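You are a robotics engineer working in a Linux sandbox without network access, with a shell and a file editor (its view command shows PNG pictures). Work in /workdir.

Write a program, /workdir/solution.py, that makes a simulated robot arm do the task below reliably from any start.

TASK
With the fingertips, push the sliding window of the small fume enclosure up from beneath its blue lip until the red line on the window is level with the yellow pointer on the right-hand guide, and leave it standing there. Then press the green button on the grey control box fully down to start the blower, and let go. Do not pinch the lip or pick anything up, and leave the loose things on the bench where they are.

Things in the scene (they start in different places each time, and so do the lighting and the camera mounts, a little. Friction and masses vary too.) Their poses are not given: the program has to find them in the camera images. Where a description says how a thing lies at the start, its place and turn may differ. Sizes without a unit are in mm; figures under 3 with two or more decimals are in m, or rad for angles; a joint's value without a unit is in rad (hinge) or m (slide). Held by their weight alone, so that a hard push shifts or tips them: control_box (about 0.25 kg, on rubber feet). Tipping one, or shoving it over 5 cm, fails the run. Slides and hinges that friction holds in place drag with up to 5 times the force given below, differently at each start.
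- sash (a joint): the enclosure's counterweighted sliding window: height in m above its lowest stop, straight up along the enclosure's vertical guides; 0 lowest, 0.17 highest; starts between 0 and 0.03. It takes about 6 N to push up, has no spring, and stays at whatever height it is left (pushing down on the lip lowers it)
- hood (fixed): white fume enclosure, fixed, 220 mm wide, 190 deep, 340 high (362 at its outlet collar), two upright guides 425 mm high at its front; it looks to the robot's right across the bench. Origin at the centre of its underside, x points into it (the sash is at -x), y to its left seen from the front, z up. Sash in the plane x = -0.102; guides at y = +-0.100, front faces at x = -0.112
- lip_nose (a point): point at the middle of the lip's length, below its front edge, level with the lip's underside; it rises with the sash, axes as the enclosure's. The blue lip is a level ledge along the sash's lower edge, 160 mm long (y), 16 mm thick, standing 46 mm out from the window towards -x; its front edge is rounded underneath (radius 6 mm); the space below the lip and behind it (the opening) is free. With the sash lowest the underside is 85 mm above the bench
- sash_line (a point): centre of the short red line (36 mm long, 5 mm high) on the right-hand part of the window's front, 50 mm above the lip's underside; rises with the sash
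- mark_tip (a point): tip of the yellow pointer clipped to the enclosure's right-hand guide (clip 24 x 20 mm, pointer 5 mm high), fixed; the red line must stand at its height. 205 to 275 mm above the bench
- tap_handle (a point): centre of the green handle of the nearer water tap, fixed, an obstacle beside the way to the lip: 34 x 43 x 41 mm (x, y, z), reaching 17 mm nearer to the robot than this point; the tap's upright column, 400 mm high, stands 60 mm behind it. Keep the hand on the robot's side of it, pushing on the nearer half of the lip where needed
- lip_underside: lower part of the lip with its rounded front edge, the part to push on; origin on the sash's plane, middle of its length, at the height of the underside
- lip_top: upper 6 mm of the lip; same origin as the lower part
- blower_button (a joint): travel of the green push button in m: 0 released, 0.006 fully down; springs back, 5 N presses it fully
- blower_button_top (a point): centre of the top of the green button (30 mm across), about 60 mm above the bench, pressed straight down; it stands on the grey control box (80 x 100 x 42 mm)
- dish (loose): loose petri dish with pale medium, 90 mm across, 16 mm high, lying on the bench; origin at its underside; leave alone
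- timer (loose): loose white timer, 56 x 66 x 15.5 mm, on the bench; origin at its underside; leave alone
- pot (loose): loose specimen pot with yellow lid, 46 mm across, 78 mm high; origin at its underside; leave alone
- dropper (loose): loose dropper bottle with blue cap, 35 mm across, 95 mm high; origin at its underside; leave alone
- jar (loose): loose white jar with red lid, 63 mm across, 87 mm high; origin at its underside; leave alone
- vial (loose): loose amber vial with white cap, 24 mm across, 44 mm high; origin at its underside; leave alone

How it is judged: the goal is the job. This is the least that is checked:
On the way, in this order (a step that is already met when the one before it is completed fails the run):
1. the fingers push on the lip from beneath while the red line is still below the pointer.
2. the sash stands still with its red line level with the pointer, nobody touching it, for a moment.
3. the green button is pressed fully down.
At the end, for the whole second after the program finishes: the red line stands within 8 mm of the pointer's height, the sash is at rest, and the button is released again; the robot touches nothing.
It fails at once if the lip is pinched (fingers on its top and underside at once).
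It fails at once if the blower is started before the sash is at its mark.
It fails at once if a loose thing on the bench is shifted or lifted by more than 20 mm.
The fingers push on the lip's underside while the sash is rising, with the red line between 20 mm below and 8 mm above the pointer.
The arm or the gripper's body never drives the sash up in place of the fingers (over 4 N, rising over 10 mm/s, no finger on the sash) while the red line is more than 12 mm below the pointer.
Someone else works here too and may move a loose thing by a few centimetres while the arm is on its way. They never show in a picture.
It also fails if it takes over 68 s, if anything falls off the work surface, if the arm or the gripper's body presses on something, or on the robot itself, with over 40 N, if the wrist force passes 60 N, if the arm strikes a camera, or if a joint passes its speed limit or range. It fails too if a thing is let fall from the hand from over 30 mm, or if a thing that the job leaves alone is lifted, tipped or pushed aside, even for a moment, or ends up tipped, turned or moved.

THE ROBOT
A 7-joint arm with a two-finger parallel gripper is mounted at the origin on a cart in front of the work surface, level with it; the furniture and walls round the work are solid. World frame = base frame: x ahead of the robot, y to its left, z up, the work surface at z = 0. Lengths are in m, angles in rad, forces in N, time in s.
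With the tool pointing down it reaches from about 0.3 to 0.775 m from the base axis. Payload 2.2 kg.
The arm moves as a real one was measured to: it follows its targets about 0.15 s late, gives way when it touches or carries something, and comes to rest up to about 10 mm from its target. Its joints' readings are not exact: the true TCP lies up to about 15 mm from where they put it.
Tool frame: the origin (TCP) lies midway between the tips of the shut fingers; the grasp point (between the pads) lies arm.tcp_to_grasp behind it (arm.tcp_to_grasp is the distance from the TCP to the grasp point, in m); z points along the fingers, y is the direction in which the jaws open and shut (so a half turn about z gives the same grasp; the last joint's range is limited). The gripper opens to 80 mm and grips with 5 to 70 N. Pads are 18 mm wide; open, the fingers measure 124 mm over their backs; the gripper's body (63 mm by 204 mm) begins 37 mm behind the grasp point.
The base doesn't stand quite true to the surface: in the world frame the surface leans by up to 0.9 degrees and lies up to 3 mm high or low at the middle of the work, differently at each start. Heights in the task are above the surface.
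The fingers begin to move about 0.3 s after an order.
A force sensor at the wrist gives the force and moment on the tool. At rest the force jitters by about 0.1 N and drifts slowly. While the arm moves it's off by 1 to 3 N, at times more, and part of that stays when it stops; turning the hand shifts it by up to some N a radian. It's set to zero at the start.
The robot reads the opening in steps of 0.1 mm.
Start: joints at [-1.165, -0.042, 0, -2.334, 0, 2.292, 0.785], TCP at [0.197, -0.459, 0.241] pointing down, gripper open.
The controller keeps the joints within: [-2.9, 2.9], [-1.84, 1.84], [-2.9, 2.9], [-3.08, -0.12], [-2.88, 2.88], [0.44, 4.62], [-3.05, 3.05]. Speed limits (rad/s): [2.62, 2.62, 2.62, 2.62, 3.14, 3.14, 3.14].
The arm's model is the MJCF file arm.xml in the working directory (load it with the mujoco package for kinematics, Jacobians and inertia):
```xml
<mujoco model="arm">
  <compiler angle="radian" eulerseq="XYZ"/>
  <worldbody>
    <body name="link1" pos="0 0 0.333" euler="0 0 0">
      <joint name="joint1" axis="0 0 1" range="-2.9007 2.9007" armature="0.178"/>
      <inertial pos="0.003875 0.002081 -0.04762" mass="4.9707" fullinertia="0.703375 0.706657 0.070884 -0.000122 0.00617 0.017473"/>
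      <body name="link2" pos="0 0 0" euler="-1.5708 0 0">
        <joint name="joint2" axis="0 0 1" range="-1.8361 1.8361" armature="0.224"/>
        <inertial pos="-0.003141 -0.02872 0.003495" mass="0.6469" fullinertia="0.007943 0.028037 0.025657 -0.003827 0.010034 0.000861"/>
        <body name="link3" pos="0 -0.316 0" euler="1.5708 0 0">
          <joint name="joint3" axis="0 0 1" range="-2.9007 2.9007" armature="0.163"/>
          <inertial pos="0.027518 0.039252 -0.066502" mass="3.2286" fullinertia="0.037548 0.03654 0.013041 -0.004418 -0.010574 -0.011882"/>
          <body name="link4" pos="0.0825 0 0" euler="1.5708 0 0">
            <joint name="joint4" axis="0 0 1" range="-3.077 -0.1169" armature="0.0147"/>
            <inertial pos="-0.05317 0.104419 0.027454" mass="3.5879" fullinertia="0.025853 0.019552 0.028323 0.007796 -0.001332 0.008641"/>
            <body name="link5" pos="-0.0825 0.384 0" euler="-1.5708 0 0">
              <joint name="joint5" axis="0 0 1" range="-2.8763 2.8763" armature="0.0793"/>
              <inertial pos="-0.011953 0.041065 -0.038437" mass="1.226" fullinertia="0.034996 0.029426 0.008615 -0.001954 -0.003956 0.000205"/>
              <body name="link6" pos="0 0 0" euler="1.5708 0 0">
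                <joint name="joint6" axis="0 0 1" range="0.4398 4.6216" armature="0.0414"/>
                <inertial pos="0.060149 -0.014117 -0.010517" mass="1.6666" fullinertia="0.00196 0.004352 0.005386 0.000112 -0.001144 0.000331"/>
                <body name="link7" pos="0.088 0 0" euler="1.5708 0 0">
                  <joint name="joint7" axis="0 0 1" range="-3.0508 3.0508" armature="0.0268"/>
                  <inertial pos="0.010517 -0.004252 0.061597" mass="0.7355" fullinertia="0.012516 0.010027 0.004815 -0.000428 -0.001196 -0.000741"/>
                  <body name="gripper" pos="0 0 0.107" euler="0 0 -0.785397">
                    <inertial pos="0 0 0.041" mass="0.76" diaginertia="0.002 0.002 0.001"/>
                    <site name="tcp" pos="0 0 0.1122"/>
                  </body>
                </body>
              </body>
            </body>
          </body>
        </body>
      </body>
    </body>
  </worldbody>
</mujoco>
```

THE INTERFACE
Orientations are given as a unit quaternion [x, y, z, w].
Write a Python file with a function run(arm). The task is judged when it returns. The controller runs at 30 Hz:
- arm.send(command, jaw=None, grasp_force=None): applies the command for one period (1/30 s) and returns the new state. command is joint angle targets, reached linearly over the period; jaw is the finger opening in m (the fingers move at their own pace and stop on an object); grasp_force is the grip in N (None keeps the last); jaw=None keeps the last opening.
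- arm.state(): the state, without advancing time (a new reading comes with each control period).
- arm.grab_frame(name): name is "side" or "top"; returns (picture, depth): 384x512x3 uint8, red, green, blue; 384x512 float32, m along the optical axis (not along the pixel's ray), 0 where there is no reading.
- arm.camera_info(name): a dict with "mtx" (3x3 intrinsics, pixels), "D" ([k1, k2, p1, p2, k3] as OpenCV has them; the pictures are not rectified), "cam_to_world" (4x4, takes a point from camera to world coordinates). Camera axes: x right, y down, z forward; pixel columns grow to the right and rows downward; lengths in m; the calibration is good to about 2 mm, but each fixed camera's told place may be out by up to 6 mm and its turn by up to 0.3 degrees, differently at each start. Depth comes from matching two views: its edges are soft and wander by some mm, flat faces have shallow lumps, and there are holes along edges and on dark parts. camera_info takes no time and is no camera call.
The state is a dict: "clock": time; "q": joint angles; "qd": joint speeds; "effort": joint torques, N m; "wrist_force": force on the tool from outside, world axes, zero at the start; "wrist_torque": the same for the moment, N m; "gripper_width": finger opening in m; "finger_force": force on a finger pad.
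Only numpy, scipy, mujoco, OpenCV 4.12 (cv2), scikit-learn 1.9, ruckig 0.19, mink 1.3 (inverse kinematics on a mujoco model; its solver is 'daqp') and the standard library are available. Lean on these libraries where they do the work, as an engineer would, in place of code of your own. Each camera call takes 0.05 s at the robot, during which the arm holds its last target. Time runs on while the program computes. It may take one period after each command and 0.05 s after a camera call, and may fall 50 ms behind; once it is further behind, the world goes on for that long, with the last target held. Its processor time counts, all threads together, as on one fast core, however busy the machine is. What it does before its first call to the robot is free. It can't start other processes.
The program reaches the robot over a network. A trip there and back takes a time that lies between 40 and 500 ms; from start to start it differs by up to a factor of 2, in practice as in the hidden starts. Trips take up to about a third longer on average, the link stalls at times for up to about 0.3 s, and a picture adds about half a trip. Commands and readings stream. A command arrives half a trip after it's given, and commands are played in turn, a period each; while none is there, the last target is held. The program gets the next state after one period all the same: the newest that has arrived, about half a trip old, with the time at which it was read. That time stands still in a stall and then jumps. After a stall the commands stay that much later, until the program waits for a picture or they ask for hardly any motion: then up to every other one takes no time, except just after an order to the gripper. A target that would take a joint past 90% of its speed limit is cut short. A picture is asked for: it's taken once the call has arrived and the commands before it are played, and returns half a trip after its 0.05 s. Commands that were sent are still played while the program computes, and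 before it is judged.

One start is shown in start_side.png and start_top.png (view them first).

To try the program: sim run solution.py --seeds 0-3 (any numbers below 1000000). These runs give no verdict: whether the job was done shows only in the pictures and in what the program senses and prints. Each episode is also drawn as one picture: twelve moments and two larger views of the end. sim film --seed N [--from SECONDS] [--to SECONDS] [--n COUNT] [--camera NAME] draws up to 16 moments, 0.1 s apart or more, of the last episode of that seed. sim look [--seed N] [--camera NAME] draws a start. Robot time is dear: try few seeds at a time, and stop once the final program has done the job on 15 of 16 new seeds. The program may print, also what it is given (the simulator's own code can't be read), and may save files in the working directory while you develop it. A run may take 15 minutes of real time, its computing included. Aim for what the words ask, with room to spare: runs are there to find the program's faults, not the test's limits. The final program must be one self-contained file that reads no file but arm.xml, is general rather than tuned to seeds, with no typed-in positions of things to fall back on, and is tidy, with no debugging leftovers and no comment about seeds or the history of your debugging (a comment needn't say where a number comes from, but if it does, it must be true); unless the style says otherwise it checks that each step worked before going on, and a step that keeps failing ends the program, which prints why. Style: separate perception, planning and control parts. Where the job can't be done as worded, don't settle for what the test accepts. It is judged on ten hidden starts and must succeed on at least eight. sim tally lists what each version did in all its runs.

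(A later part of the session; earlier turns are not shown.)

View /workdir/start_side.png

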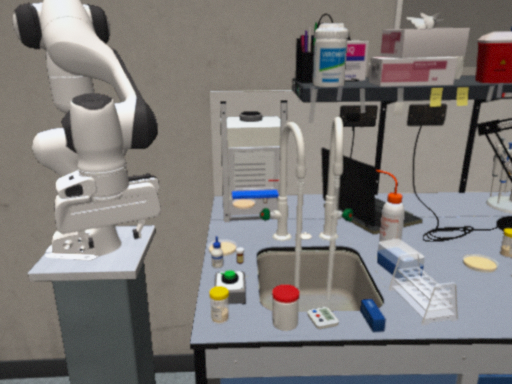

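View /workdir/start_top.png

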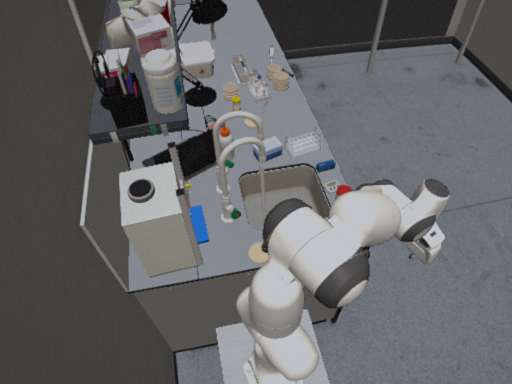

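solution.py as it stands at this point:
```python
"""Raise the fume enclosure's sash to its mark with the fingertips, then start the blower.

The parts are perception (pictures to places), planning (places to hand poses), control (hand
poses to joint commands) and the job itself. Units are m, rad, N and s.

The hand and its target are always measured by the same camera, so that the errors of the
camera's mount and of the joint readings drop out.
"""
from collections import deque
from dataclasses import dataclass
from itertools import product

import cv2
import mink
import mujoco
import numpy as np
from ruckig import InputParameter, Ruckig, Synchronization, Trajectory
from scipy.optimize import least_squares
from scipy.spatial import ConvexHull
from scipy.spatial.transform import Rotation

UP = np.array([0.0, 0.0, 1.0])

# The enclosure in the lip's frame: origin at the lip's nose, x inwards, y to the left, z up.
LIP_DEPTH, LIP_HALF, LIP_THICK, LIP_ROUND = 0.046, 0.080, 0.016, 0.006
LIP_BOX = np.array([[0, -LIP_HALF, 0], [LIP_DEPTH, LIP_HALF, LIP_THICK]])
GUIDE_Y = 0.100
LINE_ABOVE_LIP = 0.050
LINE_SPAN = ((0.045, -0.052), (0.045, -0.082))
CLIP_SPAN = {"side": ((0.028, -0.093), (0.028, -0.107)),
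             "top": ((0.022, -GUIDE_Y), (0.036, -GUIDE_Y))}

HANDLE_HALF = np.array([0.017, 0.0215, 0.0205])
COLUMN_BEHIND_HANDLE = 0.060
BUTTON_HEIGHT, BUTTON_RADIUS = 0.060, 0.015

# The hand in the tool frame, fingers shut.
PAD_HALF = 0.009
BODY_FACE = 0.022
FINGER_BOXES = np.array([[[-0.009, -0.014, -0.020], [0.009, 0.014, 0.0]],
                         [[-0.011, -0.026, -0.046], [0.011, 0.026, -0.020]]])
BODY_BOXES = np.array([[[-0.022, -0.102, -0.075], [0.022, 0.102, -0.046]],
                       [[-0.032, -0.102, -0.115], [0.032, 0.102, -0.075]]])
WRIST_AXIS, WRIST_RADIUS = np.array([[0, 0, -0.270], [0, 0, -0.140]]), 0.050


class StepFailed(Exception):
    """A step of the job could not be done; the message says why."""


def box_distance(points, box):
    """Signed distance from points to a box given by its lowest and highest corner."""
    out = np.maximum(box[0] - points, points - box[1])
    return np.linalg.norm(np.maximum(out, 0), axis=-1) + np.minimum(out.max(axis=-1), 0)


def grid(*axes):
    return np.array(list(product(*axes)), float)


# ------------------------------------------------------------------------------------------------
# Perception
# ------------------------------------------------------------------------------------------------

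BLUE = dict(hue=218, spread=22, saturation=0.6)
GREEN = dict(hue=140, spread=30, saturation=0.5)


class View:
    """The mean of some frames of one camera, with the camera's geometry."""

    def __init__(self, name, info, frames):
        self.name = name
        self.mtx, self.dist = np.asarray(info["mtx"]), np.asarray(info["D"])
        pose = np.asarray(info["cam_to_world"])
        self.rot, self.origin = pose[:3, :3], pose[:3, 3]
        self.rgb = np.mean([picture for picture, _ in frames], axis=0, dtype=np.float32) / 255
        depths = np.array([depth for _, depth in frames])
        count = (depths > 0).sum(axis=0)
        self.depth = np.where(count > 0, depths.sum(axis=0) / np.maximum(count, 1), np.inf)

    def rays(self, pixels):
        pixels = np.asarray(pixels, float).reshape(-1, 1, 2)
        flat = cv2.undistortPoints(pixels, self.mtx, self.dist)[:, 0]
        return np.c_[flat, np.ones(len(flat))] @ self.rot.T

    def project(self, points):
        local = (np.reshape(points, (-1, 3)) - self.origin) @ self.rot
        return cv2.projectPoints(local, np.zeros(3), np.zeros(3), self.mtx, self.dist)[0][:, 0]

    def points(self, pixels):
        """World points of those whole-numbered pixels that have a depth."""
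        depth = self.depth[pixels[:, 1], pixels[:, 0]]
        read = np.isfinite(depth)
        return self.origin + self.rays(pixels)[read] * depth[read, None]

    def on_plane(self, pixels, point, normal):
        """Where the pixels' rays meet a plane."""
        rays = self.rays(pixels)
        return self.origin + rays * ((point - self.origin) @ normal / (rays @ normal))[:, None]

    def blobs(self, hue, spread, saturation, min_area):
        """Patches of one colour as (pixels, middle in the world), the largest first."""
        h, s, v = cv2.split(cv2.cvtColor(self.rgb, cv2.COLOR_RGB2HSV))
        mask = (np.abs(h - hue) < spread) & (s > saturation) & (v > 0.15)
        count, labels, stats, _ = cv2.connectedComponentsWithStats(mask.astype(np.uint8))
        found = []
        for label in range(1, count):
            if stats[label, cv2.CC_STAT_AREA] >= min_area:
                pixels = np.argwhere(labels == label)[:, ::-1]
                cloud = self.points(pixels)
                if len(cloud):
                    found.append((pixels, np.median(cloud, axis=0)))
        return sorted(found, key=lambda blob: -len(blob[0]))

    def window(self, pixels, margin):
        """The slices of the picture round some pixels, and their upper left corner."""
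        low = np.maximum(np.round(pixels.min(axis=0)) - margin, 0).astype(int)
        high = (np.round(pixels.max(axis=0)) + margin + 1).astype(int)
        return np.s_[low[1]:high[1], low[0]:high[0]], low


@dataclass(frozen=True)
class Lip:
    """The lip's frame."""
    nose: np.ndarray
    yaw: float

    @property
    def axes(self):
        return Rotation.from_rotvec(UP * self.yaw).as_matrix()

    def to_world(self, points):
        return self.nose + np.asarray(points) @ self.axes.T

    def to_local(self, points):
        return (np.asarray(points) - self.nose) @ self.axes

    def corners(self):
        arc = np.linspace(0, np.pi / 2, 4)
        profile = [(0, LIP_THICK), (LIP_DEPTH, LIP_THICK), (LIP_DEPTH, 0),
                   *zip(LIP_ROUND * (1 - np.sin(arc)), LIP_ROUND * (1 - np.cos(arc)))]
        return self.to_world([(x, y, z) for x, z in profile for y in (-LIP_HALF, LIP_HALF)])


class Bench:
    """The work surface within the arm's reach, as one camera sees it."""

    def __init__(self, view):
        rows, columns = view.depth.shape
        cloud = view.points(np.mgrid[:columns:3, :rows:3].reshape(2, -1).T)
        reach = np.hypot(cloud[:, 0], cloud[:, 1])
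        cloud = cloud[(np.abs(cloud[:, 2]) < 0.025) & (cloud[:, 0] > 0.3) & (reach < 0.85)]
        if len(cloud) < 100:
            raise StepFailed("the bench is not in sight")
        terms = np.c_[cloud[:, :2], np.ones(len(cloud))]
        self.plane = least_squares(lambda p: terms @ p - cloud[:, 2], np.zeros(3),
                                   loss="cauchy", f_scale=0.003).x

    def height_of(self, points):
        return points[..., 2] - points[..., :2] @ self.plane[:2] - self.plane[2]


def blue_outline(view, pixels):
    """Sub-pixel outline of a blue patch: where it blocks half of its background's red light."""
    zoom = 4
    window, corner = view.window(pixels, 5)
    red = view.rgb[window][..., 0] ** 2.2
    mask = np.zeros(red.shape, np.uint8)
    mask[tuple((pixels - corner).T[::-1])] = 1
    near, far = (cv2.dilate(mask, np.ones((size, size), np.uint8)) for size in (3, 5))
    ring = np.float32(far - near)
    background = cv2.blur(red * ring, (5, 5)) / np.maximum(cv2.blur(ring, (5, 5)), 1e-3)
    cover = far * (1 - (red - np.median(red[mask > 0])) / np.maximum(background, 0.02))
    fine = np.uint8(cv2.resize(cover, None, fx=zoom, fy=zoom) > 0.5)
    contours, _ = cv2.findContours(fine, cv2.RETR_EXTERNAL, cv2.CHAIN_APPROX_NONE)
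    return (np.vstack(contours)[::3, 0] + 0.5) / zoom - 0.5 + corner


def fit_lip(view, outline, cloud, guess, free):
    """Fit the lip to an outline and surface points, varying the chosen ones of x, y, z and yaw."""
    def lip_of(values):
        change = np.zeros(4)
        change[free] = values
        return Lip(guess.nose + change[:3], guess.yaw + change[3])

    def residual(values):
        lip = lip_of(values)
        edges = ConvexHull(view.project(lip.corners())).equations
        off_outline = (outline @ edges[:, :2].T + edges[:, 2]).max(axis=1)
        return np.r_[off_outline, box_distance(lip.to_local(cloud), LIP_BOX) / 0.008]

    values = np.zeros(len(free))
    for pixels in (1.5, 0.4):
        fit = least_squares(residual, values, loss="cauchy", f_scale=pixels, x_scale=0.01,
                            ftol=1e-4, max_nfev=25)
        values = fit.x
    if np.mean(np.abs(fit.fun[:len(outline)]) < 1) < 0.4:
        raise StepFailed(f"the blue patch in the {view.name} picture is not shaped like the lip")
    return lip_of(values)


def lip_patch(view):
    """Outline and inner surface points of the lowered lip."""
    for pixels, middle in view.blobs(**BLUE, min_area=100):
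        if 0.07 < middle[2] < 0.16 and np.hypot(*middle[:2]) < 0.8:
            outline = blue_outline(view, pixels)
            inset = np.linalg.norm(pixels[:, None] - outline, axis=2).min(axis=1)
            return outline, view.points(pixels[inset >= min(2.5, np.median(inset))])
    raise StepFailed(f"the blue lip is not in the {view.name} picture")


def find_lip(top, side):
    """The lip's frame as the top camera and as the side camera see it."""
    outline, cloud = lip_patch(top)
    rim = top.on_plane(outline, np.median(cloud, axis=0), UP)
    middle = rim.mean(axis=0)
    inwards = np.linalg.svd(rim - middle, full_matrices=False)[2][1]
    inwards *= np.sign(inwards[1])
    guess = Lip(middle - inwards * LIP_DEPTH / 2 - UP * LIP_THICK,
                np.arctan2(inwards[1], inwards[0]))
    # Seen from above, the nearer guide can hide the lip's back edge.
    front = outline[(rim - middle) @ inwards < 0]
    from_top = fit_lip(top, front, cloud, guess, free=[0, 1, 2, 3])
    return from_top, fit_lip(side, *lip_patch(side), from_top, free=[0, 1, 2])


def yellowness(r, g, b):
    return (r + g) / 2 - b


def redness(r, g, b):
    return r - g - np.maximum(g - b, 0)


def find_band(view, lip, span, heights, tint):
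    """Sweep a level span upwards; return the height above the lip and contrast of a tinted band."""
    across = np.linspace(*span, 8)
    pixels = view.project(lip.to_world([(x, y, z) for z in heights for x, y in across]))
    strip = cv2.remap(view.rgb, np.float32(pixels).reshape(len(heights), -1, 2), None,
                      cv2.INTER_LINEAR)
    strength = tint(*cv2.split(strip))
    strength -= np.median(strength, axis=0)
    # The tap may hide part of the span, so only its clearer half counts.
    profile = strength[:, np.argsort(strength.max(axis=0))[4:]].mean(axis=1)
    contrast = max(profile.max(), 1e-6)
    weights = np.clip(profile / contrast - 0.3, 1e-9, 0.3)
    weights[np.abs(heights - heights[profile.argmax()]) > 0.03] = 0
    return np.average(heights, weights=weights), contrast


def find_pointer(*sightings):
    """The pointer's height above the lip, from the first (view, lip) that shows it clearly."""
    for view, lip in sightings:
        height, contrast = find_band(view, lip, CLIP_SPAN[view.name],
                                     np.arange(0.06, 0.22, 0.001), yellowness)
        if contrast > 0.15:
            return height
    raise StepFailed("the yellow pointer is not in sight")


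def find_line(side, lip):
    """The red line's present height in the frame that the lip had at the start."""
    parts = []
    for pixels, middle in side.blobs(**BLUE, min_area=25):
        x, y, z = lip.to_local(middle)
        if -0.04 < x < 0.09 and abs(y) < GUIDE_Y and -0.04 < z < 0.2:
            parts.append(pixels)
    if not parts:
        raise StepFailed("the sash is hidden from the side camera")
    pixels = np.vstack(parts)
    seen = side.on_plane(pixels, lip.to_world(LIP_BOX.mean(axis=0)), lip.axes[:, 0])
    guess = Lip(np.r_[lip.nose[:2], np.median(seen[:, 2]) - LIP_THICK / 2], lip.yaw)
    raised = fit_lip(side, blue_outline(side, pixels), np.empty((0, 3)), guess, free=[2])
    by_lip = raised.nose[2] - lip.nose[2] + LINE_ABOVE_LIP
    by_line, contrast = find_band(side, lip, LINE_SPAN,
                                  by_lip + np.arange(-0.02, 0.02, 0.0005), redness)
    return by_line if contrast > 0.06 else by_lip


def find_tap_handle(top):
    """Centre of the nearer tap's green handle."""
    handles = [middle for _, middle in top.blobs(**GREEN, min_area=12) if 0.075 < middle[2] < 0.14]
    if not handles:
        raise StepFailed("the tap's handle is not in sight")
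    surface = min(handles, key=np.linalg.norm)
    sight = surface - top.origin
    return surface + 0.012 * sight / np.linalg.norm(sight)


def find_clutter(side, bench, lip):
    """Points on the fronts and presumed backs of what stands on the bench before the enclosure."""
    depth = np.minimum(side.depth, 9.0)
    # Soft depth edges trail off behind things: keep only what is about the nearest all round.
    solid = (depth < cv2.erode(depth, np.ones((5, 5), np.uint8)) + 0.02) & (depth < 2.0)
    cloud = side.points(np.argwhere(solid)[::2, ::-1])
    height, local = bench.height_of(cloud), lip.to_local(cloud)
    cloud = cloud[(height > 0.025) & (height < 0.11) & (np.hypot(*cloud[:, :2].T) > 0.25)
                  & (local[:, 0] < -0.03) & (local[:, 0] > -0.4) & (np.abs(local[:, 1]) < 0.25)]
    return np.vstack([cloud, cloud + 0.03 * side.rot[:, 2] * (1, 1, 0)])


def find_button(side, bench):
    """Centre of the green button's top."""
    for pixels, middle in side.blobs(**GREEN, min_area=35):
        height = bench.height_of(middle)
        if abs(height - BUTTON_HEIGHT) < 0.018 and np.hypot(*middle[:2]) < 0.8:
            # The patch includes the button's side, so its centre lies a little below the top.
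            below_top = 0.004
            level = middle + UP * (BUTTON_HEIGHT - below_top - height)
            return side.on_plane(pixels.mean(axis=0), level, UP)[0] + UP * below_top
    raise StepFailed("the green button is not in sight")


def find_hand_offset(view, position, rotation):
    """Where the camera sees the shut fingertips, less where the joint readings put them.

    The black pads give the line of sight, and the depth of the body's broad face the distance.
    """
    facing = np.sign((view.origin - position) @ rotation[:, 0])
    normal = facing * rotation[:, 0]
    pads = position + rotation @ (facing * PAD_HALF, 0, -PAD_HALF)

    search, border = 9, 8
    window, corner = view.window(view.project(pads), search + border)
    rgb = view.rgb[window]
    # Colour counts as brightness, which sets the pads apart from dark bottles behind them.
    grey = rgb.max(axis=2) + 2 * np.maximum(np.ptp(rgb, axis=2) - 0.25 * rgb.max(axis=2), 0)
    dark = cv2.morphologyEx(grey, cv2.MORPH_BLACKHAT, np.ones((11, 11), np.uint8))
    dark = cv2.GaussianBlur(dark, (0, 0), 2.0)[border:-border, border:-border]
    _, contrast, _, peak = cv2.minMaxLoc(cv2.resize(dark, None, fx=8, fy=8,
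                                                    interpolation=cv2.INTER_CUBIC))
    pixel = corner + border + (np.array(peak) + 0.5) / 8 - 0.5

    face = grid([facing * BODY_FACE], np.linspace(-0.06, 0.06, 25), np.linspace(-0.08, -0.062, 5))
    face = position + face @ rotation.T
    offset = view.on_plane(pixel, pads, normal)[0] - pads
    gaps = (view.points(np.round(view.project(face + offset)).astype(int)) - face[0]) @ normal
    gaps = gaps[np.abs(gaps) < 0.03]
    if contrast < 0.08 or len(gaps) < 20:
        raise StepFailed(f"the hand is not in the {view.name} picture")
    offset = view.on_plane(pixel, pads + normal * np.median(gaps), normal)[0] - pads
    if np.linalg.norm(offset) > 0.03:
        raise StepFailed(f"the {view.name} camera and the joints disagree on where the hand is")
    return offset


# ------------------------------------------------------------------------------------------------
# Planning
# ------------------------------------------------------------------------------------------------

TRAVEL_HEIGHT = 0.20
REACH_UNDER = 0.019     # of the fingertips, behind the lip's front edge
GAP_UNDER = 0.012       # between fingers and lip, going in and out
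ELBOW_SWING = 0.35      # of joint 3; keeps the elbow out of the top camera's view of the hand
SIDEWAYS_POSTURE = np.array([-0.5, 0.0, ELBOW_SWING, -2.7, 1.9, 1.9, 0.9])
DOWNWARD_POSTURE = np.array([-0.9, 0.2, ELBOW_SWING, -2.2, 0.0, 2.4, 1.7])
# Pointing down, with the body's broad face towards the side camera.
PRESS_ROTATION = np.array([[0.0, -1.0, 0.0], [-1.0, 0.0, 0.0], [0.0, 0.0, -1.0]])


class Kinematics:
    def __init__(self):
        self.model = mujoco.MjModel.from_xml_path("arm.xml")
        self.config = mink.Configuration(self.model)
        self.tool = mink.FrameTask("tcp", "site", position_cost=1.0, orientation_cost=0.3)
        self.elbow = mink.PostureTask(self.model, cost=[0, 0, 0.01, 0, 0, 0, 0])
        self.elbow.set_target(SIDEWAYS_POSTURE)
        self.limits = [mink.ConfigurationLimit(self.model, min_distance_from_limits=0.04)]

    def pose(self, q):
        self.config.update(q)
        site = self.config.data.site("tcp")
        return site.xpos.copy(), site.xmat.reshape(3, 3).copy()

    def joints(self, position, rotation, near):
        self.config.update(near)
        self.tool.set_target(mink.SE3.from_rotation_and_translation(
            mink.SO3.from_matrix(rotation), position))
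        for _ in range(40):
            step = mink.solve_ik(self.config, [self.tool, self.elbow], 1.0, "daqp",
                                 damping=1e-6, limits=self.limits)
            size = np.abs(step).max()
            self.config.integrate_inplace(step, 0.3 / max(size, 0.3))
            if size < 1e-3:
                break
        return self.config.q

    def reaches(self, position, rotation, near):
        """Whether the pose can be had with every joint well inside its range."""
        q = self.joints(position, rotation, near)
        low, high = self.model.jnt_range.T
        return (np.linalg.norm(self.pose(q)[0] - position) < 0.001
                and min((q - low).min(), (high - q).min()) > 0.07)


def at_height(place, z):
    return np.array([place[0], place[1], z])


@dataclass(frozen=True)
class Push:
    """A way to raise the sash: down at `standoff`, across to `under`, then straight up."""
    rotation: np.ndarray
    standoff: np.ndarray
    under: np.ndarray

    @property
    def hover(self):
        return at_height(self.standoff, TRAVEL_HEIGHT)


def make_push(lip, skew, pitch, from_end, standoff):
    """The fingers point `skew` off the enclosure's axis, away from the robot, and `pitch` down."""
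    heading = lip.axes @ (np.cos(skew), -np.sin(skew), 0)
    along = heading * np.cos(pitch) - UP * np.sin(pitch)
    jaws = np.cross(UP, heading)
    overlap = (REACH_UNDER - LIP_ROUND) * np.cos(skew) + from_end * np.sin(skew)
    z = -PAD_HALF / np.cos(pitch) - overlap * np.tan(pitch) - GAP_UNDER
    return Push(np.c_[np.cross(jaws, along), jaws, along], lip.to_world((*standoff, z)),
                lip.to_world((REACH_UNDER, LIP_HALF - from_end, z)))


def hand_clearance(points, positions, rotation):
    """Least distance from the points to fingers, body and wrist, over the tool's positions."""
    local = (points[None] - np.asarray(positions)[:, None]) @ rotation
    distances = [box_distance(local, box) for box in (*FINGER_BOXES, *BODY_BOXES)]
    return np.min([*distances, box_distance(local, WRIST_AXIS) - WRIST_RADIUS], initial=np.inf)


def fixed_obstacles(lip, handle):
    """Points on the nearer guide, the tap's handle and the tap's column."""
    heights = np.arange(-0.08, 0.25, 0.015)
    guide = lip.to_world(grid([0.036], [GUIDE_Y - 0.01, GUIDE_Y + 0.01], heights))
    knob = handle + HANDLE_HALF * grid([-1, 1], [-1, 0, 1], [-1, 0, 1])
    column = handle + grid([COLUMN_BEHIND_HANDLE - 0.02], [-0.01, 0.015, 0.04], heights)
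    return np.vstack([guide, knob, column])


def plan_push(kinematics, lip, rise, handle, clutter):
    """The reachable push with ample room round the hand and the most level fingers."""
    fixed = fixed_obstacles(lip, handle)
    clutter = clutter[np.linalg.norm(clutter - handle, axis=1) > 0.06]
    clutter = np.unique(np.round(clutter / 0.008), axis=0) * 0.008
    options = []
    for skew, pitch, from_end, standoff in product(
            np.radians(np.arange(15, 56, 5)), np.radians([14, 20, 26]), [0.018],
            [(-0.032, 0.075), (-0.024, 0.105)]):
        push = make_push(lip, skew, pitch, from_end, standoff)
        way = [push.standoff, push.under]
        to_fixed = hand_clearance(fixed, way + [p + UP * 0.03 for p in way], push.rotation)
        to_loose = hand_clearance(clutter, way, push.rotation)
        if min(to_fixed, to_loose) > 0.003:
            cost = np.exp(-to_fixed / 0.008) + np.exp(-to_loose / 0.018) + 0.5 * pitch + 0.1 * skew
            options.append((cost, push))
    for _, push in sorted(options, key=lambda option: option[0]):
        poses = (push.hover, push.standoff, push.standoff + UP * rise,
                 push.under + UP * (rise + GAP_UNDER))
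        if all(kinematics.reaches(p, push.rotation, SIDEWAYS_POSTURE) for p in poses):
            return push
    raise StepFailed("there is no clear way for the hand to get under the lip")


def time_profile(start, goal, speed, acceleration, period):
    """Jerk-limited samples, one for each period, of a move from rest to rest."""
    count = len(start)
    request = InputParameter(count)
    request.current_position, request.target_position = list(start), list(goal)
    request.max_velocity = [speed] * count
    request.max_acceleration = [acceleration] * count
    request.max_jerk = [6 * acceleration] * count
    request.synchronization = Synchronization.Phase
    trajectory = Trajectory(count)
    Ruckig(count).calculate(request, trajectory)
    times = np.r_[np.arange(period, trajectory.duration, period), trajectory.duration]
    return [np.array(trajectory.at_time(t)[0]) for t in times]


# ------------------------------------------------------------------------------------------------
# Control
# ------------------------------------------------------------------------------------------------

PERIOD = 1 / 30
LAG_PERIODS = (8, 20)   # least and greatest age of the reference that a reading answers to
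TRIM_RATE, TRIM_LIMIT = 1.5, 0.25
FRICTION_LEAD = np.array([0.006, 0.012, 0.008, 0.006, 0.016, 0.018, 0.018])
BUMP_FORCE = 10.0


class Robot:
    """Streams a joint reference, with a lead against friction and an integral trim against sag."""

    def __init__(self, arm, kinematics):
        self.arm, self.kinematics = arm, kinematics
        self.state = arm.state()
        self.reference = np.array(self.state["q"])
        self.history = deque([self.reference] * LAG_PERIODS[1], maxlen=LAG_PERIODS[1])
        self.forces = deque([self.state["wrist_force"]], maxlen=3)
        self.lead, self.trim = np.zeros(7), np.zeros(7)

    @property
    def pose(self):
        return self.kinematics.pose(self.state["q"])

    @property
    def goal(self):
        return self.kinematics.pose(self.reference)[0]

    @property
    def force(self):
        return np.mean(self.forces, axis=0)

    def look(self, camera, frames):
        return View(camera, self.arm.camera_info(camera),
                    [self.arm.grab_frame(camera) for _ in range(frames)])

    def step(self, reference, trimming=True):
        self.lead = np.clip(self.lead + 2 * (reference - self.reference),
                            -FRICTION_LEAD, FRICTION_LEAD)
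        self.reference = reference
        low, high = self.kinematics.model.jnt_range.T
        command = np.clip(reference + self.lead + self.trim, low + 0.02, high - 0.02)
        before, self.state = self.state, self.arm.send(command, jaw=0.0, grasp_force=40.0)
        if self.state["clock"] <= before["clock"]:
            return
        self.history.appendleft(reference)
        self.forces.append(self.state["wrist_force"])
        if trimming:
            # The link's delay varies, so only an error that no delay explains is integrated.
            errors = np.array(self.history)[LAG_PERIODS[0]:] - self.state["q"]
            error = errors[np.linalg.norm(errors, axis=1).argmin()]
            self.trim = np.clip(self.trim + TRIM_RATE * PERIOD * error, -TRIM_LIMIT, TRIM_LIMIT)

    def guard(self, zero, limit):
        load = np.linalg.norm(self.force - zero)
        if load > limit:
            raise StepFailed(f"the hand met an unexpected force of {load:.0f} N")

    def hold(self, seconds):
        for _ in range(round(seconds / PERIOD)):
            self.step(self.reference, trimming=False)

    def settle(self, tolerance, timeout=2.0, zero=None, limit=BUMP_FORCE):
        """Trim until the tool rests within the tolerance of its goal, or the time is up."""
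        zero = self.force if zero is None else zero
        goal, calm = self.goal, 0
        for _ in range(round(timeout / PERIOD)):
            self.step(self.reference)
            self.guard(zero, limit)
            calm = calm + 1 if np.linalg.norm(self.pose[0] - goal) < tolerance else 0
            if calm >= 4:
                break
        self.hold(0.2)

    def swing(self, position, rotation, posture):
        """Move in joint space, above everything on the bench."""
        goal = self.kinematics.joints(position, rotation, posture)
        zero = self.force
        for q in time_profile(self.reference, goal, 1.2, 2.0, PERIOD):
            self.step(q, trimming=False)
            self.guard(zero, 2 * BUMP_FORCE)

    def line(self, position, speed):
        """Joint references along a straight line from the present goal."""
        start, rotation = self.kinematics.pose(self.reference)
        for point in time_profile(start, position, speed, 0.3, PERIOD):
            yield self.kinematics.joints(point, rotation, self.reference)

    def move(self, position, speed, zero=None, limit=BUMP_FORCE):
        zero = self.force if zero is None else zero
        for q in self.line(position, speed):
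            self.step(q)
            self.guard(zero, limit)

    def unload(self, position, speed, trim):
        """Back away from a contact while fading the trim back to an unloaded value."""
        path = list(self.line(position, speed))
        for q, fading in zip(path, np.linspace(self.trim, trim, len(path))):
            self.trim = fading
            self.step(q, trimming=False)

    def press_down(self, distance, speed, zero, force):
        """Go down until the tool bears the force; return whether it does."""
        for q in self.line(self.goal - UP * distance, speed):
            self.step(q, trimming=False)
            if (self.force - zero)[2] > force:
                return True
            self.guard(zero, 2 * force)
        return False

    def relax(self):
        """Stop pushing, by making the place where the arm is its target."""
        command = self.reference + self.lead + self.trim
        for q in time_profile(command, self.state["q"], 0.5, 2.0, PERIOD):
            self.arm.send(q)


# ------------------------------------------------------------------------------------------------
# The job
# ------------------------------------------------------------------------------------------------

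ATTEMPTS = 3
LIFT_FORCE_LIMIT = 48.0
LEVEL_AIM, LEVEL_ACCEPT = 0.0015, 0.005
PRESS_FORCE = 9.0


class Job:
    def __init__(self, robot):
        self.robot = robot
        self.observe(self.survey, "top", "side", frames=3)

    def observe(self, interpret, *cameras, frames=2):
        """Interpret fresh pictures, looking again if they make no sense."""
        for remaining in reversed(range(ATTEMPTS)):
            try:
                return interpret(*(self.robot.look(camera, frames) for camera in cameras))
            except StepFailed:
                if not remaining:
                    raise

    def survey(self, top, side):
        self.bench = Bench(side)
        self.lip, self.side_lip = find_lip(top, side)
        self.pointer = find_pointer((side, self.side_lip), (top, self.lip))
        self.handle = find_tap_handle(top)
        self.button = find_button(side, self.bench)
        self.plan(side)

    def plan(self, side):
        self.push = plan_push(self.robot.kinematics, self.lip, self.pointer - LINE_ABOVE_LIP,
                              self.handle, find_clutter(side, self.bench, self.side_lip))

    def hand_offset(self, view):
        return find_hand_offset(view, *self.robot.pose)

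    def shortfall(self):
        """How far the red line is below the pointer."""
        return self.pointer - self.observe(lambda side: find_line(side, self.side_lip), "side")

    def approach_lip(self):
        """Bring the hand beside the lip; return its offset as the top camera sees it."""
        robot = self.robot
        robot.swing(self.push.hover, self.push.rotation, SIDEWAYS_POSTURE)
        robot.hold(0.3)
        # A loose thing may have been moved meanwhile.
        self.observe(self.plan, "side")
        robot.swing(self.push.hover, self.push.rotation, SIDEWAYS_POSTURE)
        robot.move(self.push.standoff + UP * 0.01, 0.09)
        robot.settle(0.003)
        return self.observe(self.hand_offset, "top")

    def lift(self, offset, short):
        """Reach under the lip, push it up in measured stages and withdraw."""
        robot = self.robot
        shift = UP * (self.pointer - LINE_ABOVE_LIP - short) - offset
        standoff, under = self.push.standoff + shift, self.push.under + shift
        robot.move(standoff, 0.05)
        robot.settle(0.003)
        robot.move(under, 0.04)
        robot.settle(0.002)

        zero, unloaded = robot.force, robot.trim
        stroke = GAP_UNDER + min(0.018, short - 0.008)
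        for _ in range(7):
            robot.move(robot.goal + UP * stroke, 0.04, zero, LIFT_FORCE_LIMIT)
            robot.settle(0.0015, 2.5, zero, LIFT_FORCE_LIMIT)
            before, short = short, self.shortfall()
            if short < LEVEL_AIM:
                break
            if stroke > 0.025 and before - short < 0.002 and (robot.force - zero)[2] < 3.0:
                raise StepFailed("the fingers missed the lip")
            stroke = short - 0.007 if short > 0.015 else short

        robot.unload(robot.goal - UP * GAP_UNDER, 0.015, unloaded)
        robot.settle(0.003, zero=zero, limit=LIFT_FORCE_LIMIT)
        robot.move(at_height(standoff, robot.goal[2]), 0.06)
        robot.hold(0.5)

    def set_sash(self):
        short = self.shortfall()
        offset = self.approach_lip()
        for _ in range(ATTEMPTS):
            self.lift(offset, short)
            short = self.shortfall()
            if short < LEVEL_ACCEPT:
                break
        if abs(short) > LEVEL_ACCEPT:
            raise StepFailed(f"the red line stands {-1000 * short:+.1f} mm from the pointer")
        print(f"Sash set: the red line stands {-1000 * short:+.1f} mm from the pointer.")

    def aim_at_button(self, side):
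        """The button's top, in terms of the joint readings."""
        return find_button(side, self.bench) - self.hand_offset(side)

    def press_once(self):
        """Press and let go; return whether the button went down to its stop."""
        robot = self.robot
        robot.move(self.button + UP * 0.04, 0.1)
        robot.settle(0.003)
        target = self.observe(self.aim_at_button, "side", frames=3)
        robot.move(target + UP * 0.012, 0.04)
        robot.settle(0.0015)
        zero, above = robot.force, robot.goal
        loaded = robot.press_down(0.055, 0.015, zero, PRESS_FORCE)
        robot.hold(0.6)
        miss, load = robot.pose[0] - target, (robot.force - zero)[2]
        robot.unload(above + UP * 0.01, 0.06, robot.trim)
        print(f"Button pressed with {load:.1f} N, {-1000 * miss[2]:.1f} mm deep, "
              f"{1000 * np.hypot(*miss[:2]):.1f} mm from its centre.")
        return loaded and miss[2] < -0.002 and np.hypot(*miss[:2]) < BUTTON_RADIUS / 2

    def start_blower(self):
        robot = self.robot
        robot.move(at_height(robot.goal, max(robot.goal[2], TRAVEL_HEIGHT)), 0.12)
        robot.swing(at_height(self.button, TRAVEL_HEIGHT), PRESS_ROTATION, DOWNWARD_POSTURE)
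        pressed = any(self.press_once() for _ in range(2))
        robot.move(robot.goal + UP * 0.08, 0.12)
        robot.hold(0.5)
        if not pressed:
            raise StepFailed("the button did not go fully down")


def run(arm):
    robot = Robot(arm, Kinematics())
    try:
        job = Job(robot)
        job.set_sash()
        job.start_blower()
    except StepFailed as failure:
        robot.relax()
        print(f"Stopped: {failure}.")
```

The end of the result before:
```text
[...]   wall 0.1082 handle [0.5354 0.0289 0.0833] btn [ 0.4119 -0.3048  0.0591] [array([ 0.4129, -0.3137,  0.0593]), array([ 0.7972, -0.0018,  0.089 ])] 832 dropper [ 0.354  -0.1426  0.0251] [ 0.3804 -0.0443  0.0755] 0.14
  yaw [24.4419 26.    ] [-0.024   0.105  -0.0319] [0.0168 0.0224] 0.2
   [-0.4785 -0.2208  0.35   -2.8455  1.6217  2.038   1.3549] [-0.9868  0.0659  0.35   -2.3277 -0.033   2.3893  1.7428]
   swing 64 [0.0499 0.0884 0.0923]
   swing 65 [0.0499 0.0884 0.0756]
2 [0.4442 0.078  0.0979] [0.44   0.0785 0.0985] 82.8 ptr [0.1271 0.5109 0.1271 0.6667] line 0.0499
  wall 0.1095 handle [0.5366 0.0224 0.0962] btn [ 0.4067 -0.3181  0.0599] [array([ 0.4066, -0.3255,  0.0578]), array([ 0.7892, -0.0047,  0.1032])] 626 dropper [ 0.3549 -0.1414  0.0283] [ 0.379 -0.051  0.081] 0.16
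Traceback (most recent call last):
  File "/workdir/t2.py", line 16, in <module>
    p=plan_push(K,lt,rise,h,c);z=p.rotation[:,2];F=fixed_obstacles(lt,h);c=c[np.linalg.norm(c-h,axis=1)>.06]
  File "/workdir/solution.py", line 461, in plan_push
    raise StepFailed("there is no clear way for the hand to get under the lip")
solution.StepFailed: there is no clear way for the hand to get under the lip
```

```bash
cd /workdir; python - <<'E'
s=open('solution.py').read()
def rep(a,b):
    global s
    assert a in s,a
    s=s.replace(a,b)
a=s.index('@dataclass(frozen=True)\nclass Push');b=s.index('def hand_clearance')
s=s[:a]+'''@dataclass(frozen=True)
class Push:
    """A way to raise the sash: by `hover` and `standoff` to `under`, up, and back to `out`."""
    rotation: np.ndarray
    hover: np.ndarray
    standoff: np.ndarray
    under: np.ndarray
    out: np.ndarray


def make_push(lip, rise, skew, pitch, standoff):
    """The fingers point `skew` off the enclosure's axis, away from the robot, and `pitch` down."""
    heading = lip.axes @ (np.cos(skew), -np.sin(skew), 0)
    along = heading * np.cos(pitch) - UP * np.sin(pitch)
    jaws = np.cross(UP, heading)
    overlap = (REACH_UNDER - LIP_ROUND) * np.cos(skew) + REACH_UNDER * np.sin(skew)
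    y = LIP_HALF - REACH_UNDER
    z = -PAD_HALF / np.cos(pitch) - overlap * np.tan(pitch) - GAP_UNDER
    return Push(rotation=np.c_[np.cross(jaws, along), jaws, along],
                hover=at_height(lip.to_world((-0.04, y + 0.01, 0)), TRAVEL_HEIGHT),
                standoff=lip.to_world((*standoff, z)),
                under=lip.to_world((REACH_UNDER, y, z)),
                out=lip.to_world((-0.03, y + 0.005, z + rise)))


'''+s[b:]
a=s.index('    for skew, pitch, from_end, standoff in');b=s.index('        to_loose')
s=s[:a]+'''    for skew, pitch, standoff in product(np.radians(np.arange(15, 56, 5)), np.radians([14, 20, 26]),
                                         [(-0.032, 0.080), (-0.024, 0.105)]):
        push = make_push(lip, rise, skew, pitch, standoff)
        way = [*np.linspace(push.hover, push.standoff, 4), push.under, push.under + UP * 0.03,
               push.out]
        to_fixed = hand_clearance(fixed, way, push.rotation)
'''+s[b:]
rep('''        poses = (push.hover, push.standoff, push.standoff + UP * rise,
                 push.under + UP * (rise + GAP_UNDER))
''','''        poses = (push.hover, push.standoff, push.under + UP * (rise + GAP_UNDER), push.out)
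''')
rep("behind the lip's front edge\n","past the lip's front edge and past its nearer end\n")
rep("    return np.vstack([cloud, cloud + 0.03 * side.rot[:, 2] * (1, 1, 0)])","    # The backs of things and their thin tips give no depth, so add a copy behind and above.\n    return np.vstack([cloud, cloud + 0.015 * (side.rot[:, 2] * (1, 1, 0) + UP)])")
rep("Points on the fronts and presumed backs of what","Points on what")
rep('''        robot.move(self.push.standoff + UP * 0.01, 0.09)
        robot.settle(0.003)
        return self.observe(self.hand_offset, "top")
''','''        robot.move(self.push.standoff + UP * 0.005, 0.09)
        robot.settle(0.003)
        offset = self.observe(self.hand_offset, "top")
        robot.move(self.push.standoff - offset, 0.05)
        return offset
''')
rep('''        shift = UP * (self.pointer - LINE_ABOVE_LIP - short) - offset
        standoff, under = self.push.standoff + shift, self.push.under + shift
        robot.move(standoff, 0.05)
''','''        under = self.push.under - offset + UP * (self.pointer - LINE_ABOVE_LIP - short)
        robot.move(at_height(robot.goal, under[2]), 0.05)
''')
rep("at_height(standoff, robot.goal[2])","at_height(self.push.out - offset, robot.goal[2])")
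open('solution.py','w').write(s)
E
python t2.py
```

```text
0 [0.4747 0.1577 0.1088] [0.4715 0.1605 0.1065] 81.6 ptr [0.148  0.4561 0.149  0.7012] line 0.0493
  wall 0.1079 handle [0.535  0.0195 0.0973] btn [ 0.4284 -0.3276  0.0607] [array([ 0.4282, -0.3352,  0.0597]), array([ 0.7894, -0.0034,  0.1   ])] 596 dropper [ 0.3445 -0.1357  0.0292] [ 0.3711 -0.0725  0.0927] 0.19
  yaw [38.3942 14.    ] [-0.024   0.105  -0.0265] [0.0195 0.0686] 0.28
   [-0.3575 -0.1615  0.35   -2.9094  2.1187  1.9902  1.1523] [-0.9999  0.1406  0.35   -2.2328 -0.0685  2.3638  1.752 ]
   swing 76 [0.0676 0.0752 0.0822]
   swing 78 [0.0676 0.0752 0.0688]
1 [0.4844 0.1293 0.0958] [0.4909 0.1198 0.0997] 95.6 ptr [0.1615 0.4781 0.1665 0.7343] line 0.0484
  wall 0.1082 handle [0.5354 0.0289 0.0833] btn [ 0.4119 -0.3048  0.0591] [array([ 0.4129, -0.3137,  0.0593]), array([ 0.7972, -0.0018,  0.089 ])] 832 dropper [ 0.354  -0.1426  0.0251] [ 0.38   -0.0581  0.0905] 0.16
  yaw [29.4419 20.    ] [-0.024   0.105  -0.0294] [0.0161 0.0191] 0.29
   [-0.5298 -0.0969  0.35   -2.7721  1.7209  2.      1.2776] [-0.9868  0.0659  0.35   -2.3277 -0.033   2.3893  1.7428]
   swing 67 [0.0661 0.087  0.0856]
   swing 67 [0.0662 0.087  0.0685]
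2 [0.4442 0.078  0.0979] [0.44   0.0785 0.0985] 82.8 ptr [0.1271 0.5109 0.1271 0.6667] line 0.0499
  wall 0.1095 handle [0.5366 0.0224 0.0962] btn [ 0.4067 -0.3181  0.0599] [array([ 0.4066, -0.3255,  0.0578]), array([ 0.7892, -0.0047,  0.1032])] 626 dropper [ 0.3549 -0.1414  0.0283] [ 0.3784 -0.0651  0.096 ] 0.15
  yaw [42.2452 14.    ] [-0.024   0.105  -0.0266] [0.0171 0.0065] 0.26
   [-0.6688 -0.2407  0.35   -2.9951  1.8884  1.8729  1.1773] [-1.0132  0.0767  0.35   -2.3142 -0.0383  2.3859  1.7199]
   swing 71 [0.0669 0.0845 0.0826]
   swing 72 [0.0669 0.0831 0.0634]
3 [0.4721 0.106  0.1027] [0.4744 0.11   0.0982] 90.2 ptr [0.1363 0.4964 0.1346 0.5932] line 0.0506
  wall 0.11 handle [0.5335 0.019  0.0862] btn [ 0.4038 -0.331   0.0518] [array([ 0.4037, -0.3353,  0.0479]), array([0.7958, 0.0061, 0.0886])] 654 dropper [ 0.364  -0.1524  0.0176] [ 0.3911 -0.0914  0.0881] 0.15
  yaw [24.8061 20.    ] [-0.024   0.105  -0.0288] [0.0195 0.0361] 0.25
   [-0.62   -0.094   0.35   -2.7689  1.5672  1.9248  1.2781] [-1.0357  0.0928  0.35   -2.2939 -0.0461  2.3806  1.7025]
   swing 63 [0.068  0.0818 0.0823]
   swing 64 [0.068  0.0818 0.0664]
4 [0.4774 0.1218 0.1066] [0.4785 0.1185 0.113 ] 82.4 ptr [0.1525 0.4291 0.1545 0.7481] line 0.0497
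  wall 0.1084 handle [0.5306 0.0239 0.0865] btn [ 0.4121 -0.3135  0.0639] [array([ 0.4124, -0.3201,  0.0629])] 596 dropper [ 0.3648 -0.1523  0.0311] [ 0.391  -0.0845  0.0954] 0.15
  yaw [32.6424 14.    ] [-0.024   0.105  -0.0262] [0.0195 0.0466] 0.25
   [-0.5413 -0.103   0.35   -2.8482  1.8391  1.907   1.1832] [-0.9997  0.0807  0.35   -2.3091 -0.0403  2.3846  1.7348]
   swing 69 [0.0685 0.0777 0.0799]
   swing 70 [0.0685 0.0777 0.0622]
5 [0.5112 0.0985 0.0843] [0.508  0.1033 0.0921] 85.3 ptr [0.1499 0.5184 0.1506 0.6563] line 0.0487
  wall 0.1099 handle [0.5343 0.0174 0.0863] btn [ 0.4233 -0.2426  0.0599] [array([ 0.4232, -0.2479,  0.0559]), array([ 0.7881, -0.0034,  0.1011])] 1206 dropper [ 0.3755 -0.1508  0.0283] [ 0.4019 -0.1036  0.091 ] 0.15
  yaw [39.7419 14.    ] [-0.024   0.105  -0.0266] [0.0155 0.0414] 0.3
   [-0.5628 -0.0501  0.35   -2.7849  1.9285  1.966   1.181 ] [-0.8704 -0.0032  0.35   -2.4112  0.0016  2.4082  1.8346]
   swing 72 [0.067  0.0971 0.0781]
   swing 72 [0.067  0.0952 0.063 ]
1 low [-0.0033  0.0021 -0.008 ]
1 btn [-0.002   0.0067 -0.0054]
[(51, array([ 0.4031, -0.296 ,  0.0554])), (45, array([0.6594, 0.2506, 0.4411])), (28, array([0.7833, 0.0069, 0.0912])), (22, array([0.7177, 0.2959, 0.6247]))]
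2 low [ 0.0026 -0.0038  0.0039]
2 btn [-0.0034  0.0087 -0.0006]
[(41, array([ 0.398 , -0.3137,  0.0651])), (38, array([0.6548, 0.2406, 0.4597])), (38, array([0.5291, 0.0238, 0.1062])), (31, array([0.7878, 0.0013, 0.1087])), (22, array([0.7102, 0.2821, 0.6426]))]
3 low [ 0.0018 -0.0076 -0.0034]
3 btn [-0.0015  0.009  -0.0079]
[(49, array([ 0.4018, -0.3329,  0.0547])), (39, array([0.652 , 0.2424, 0.4488])), (31, array([ 0.7815, -0.0022,  0.1037]))]
```

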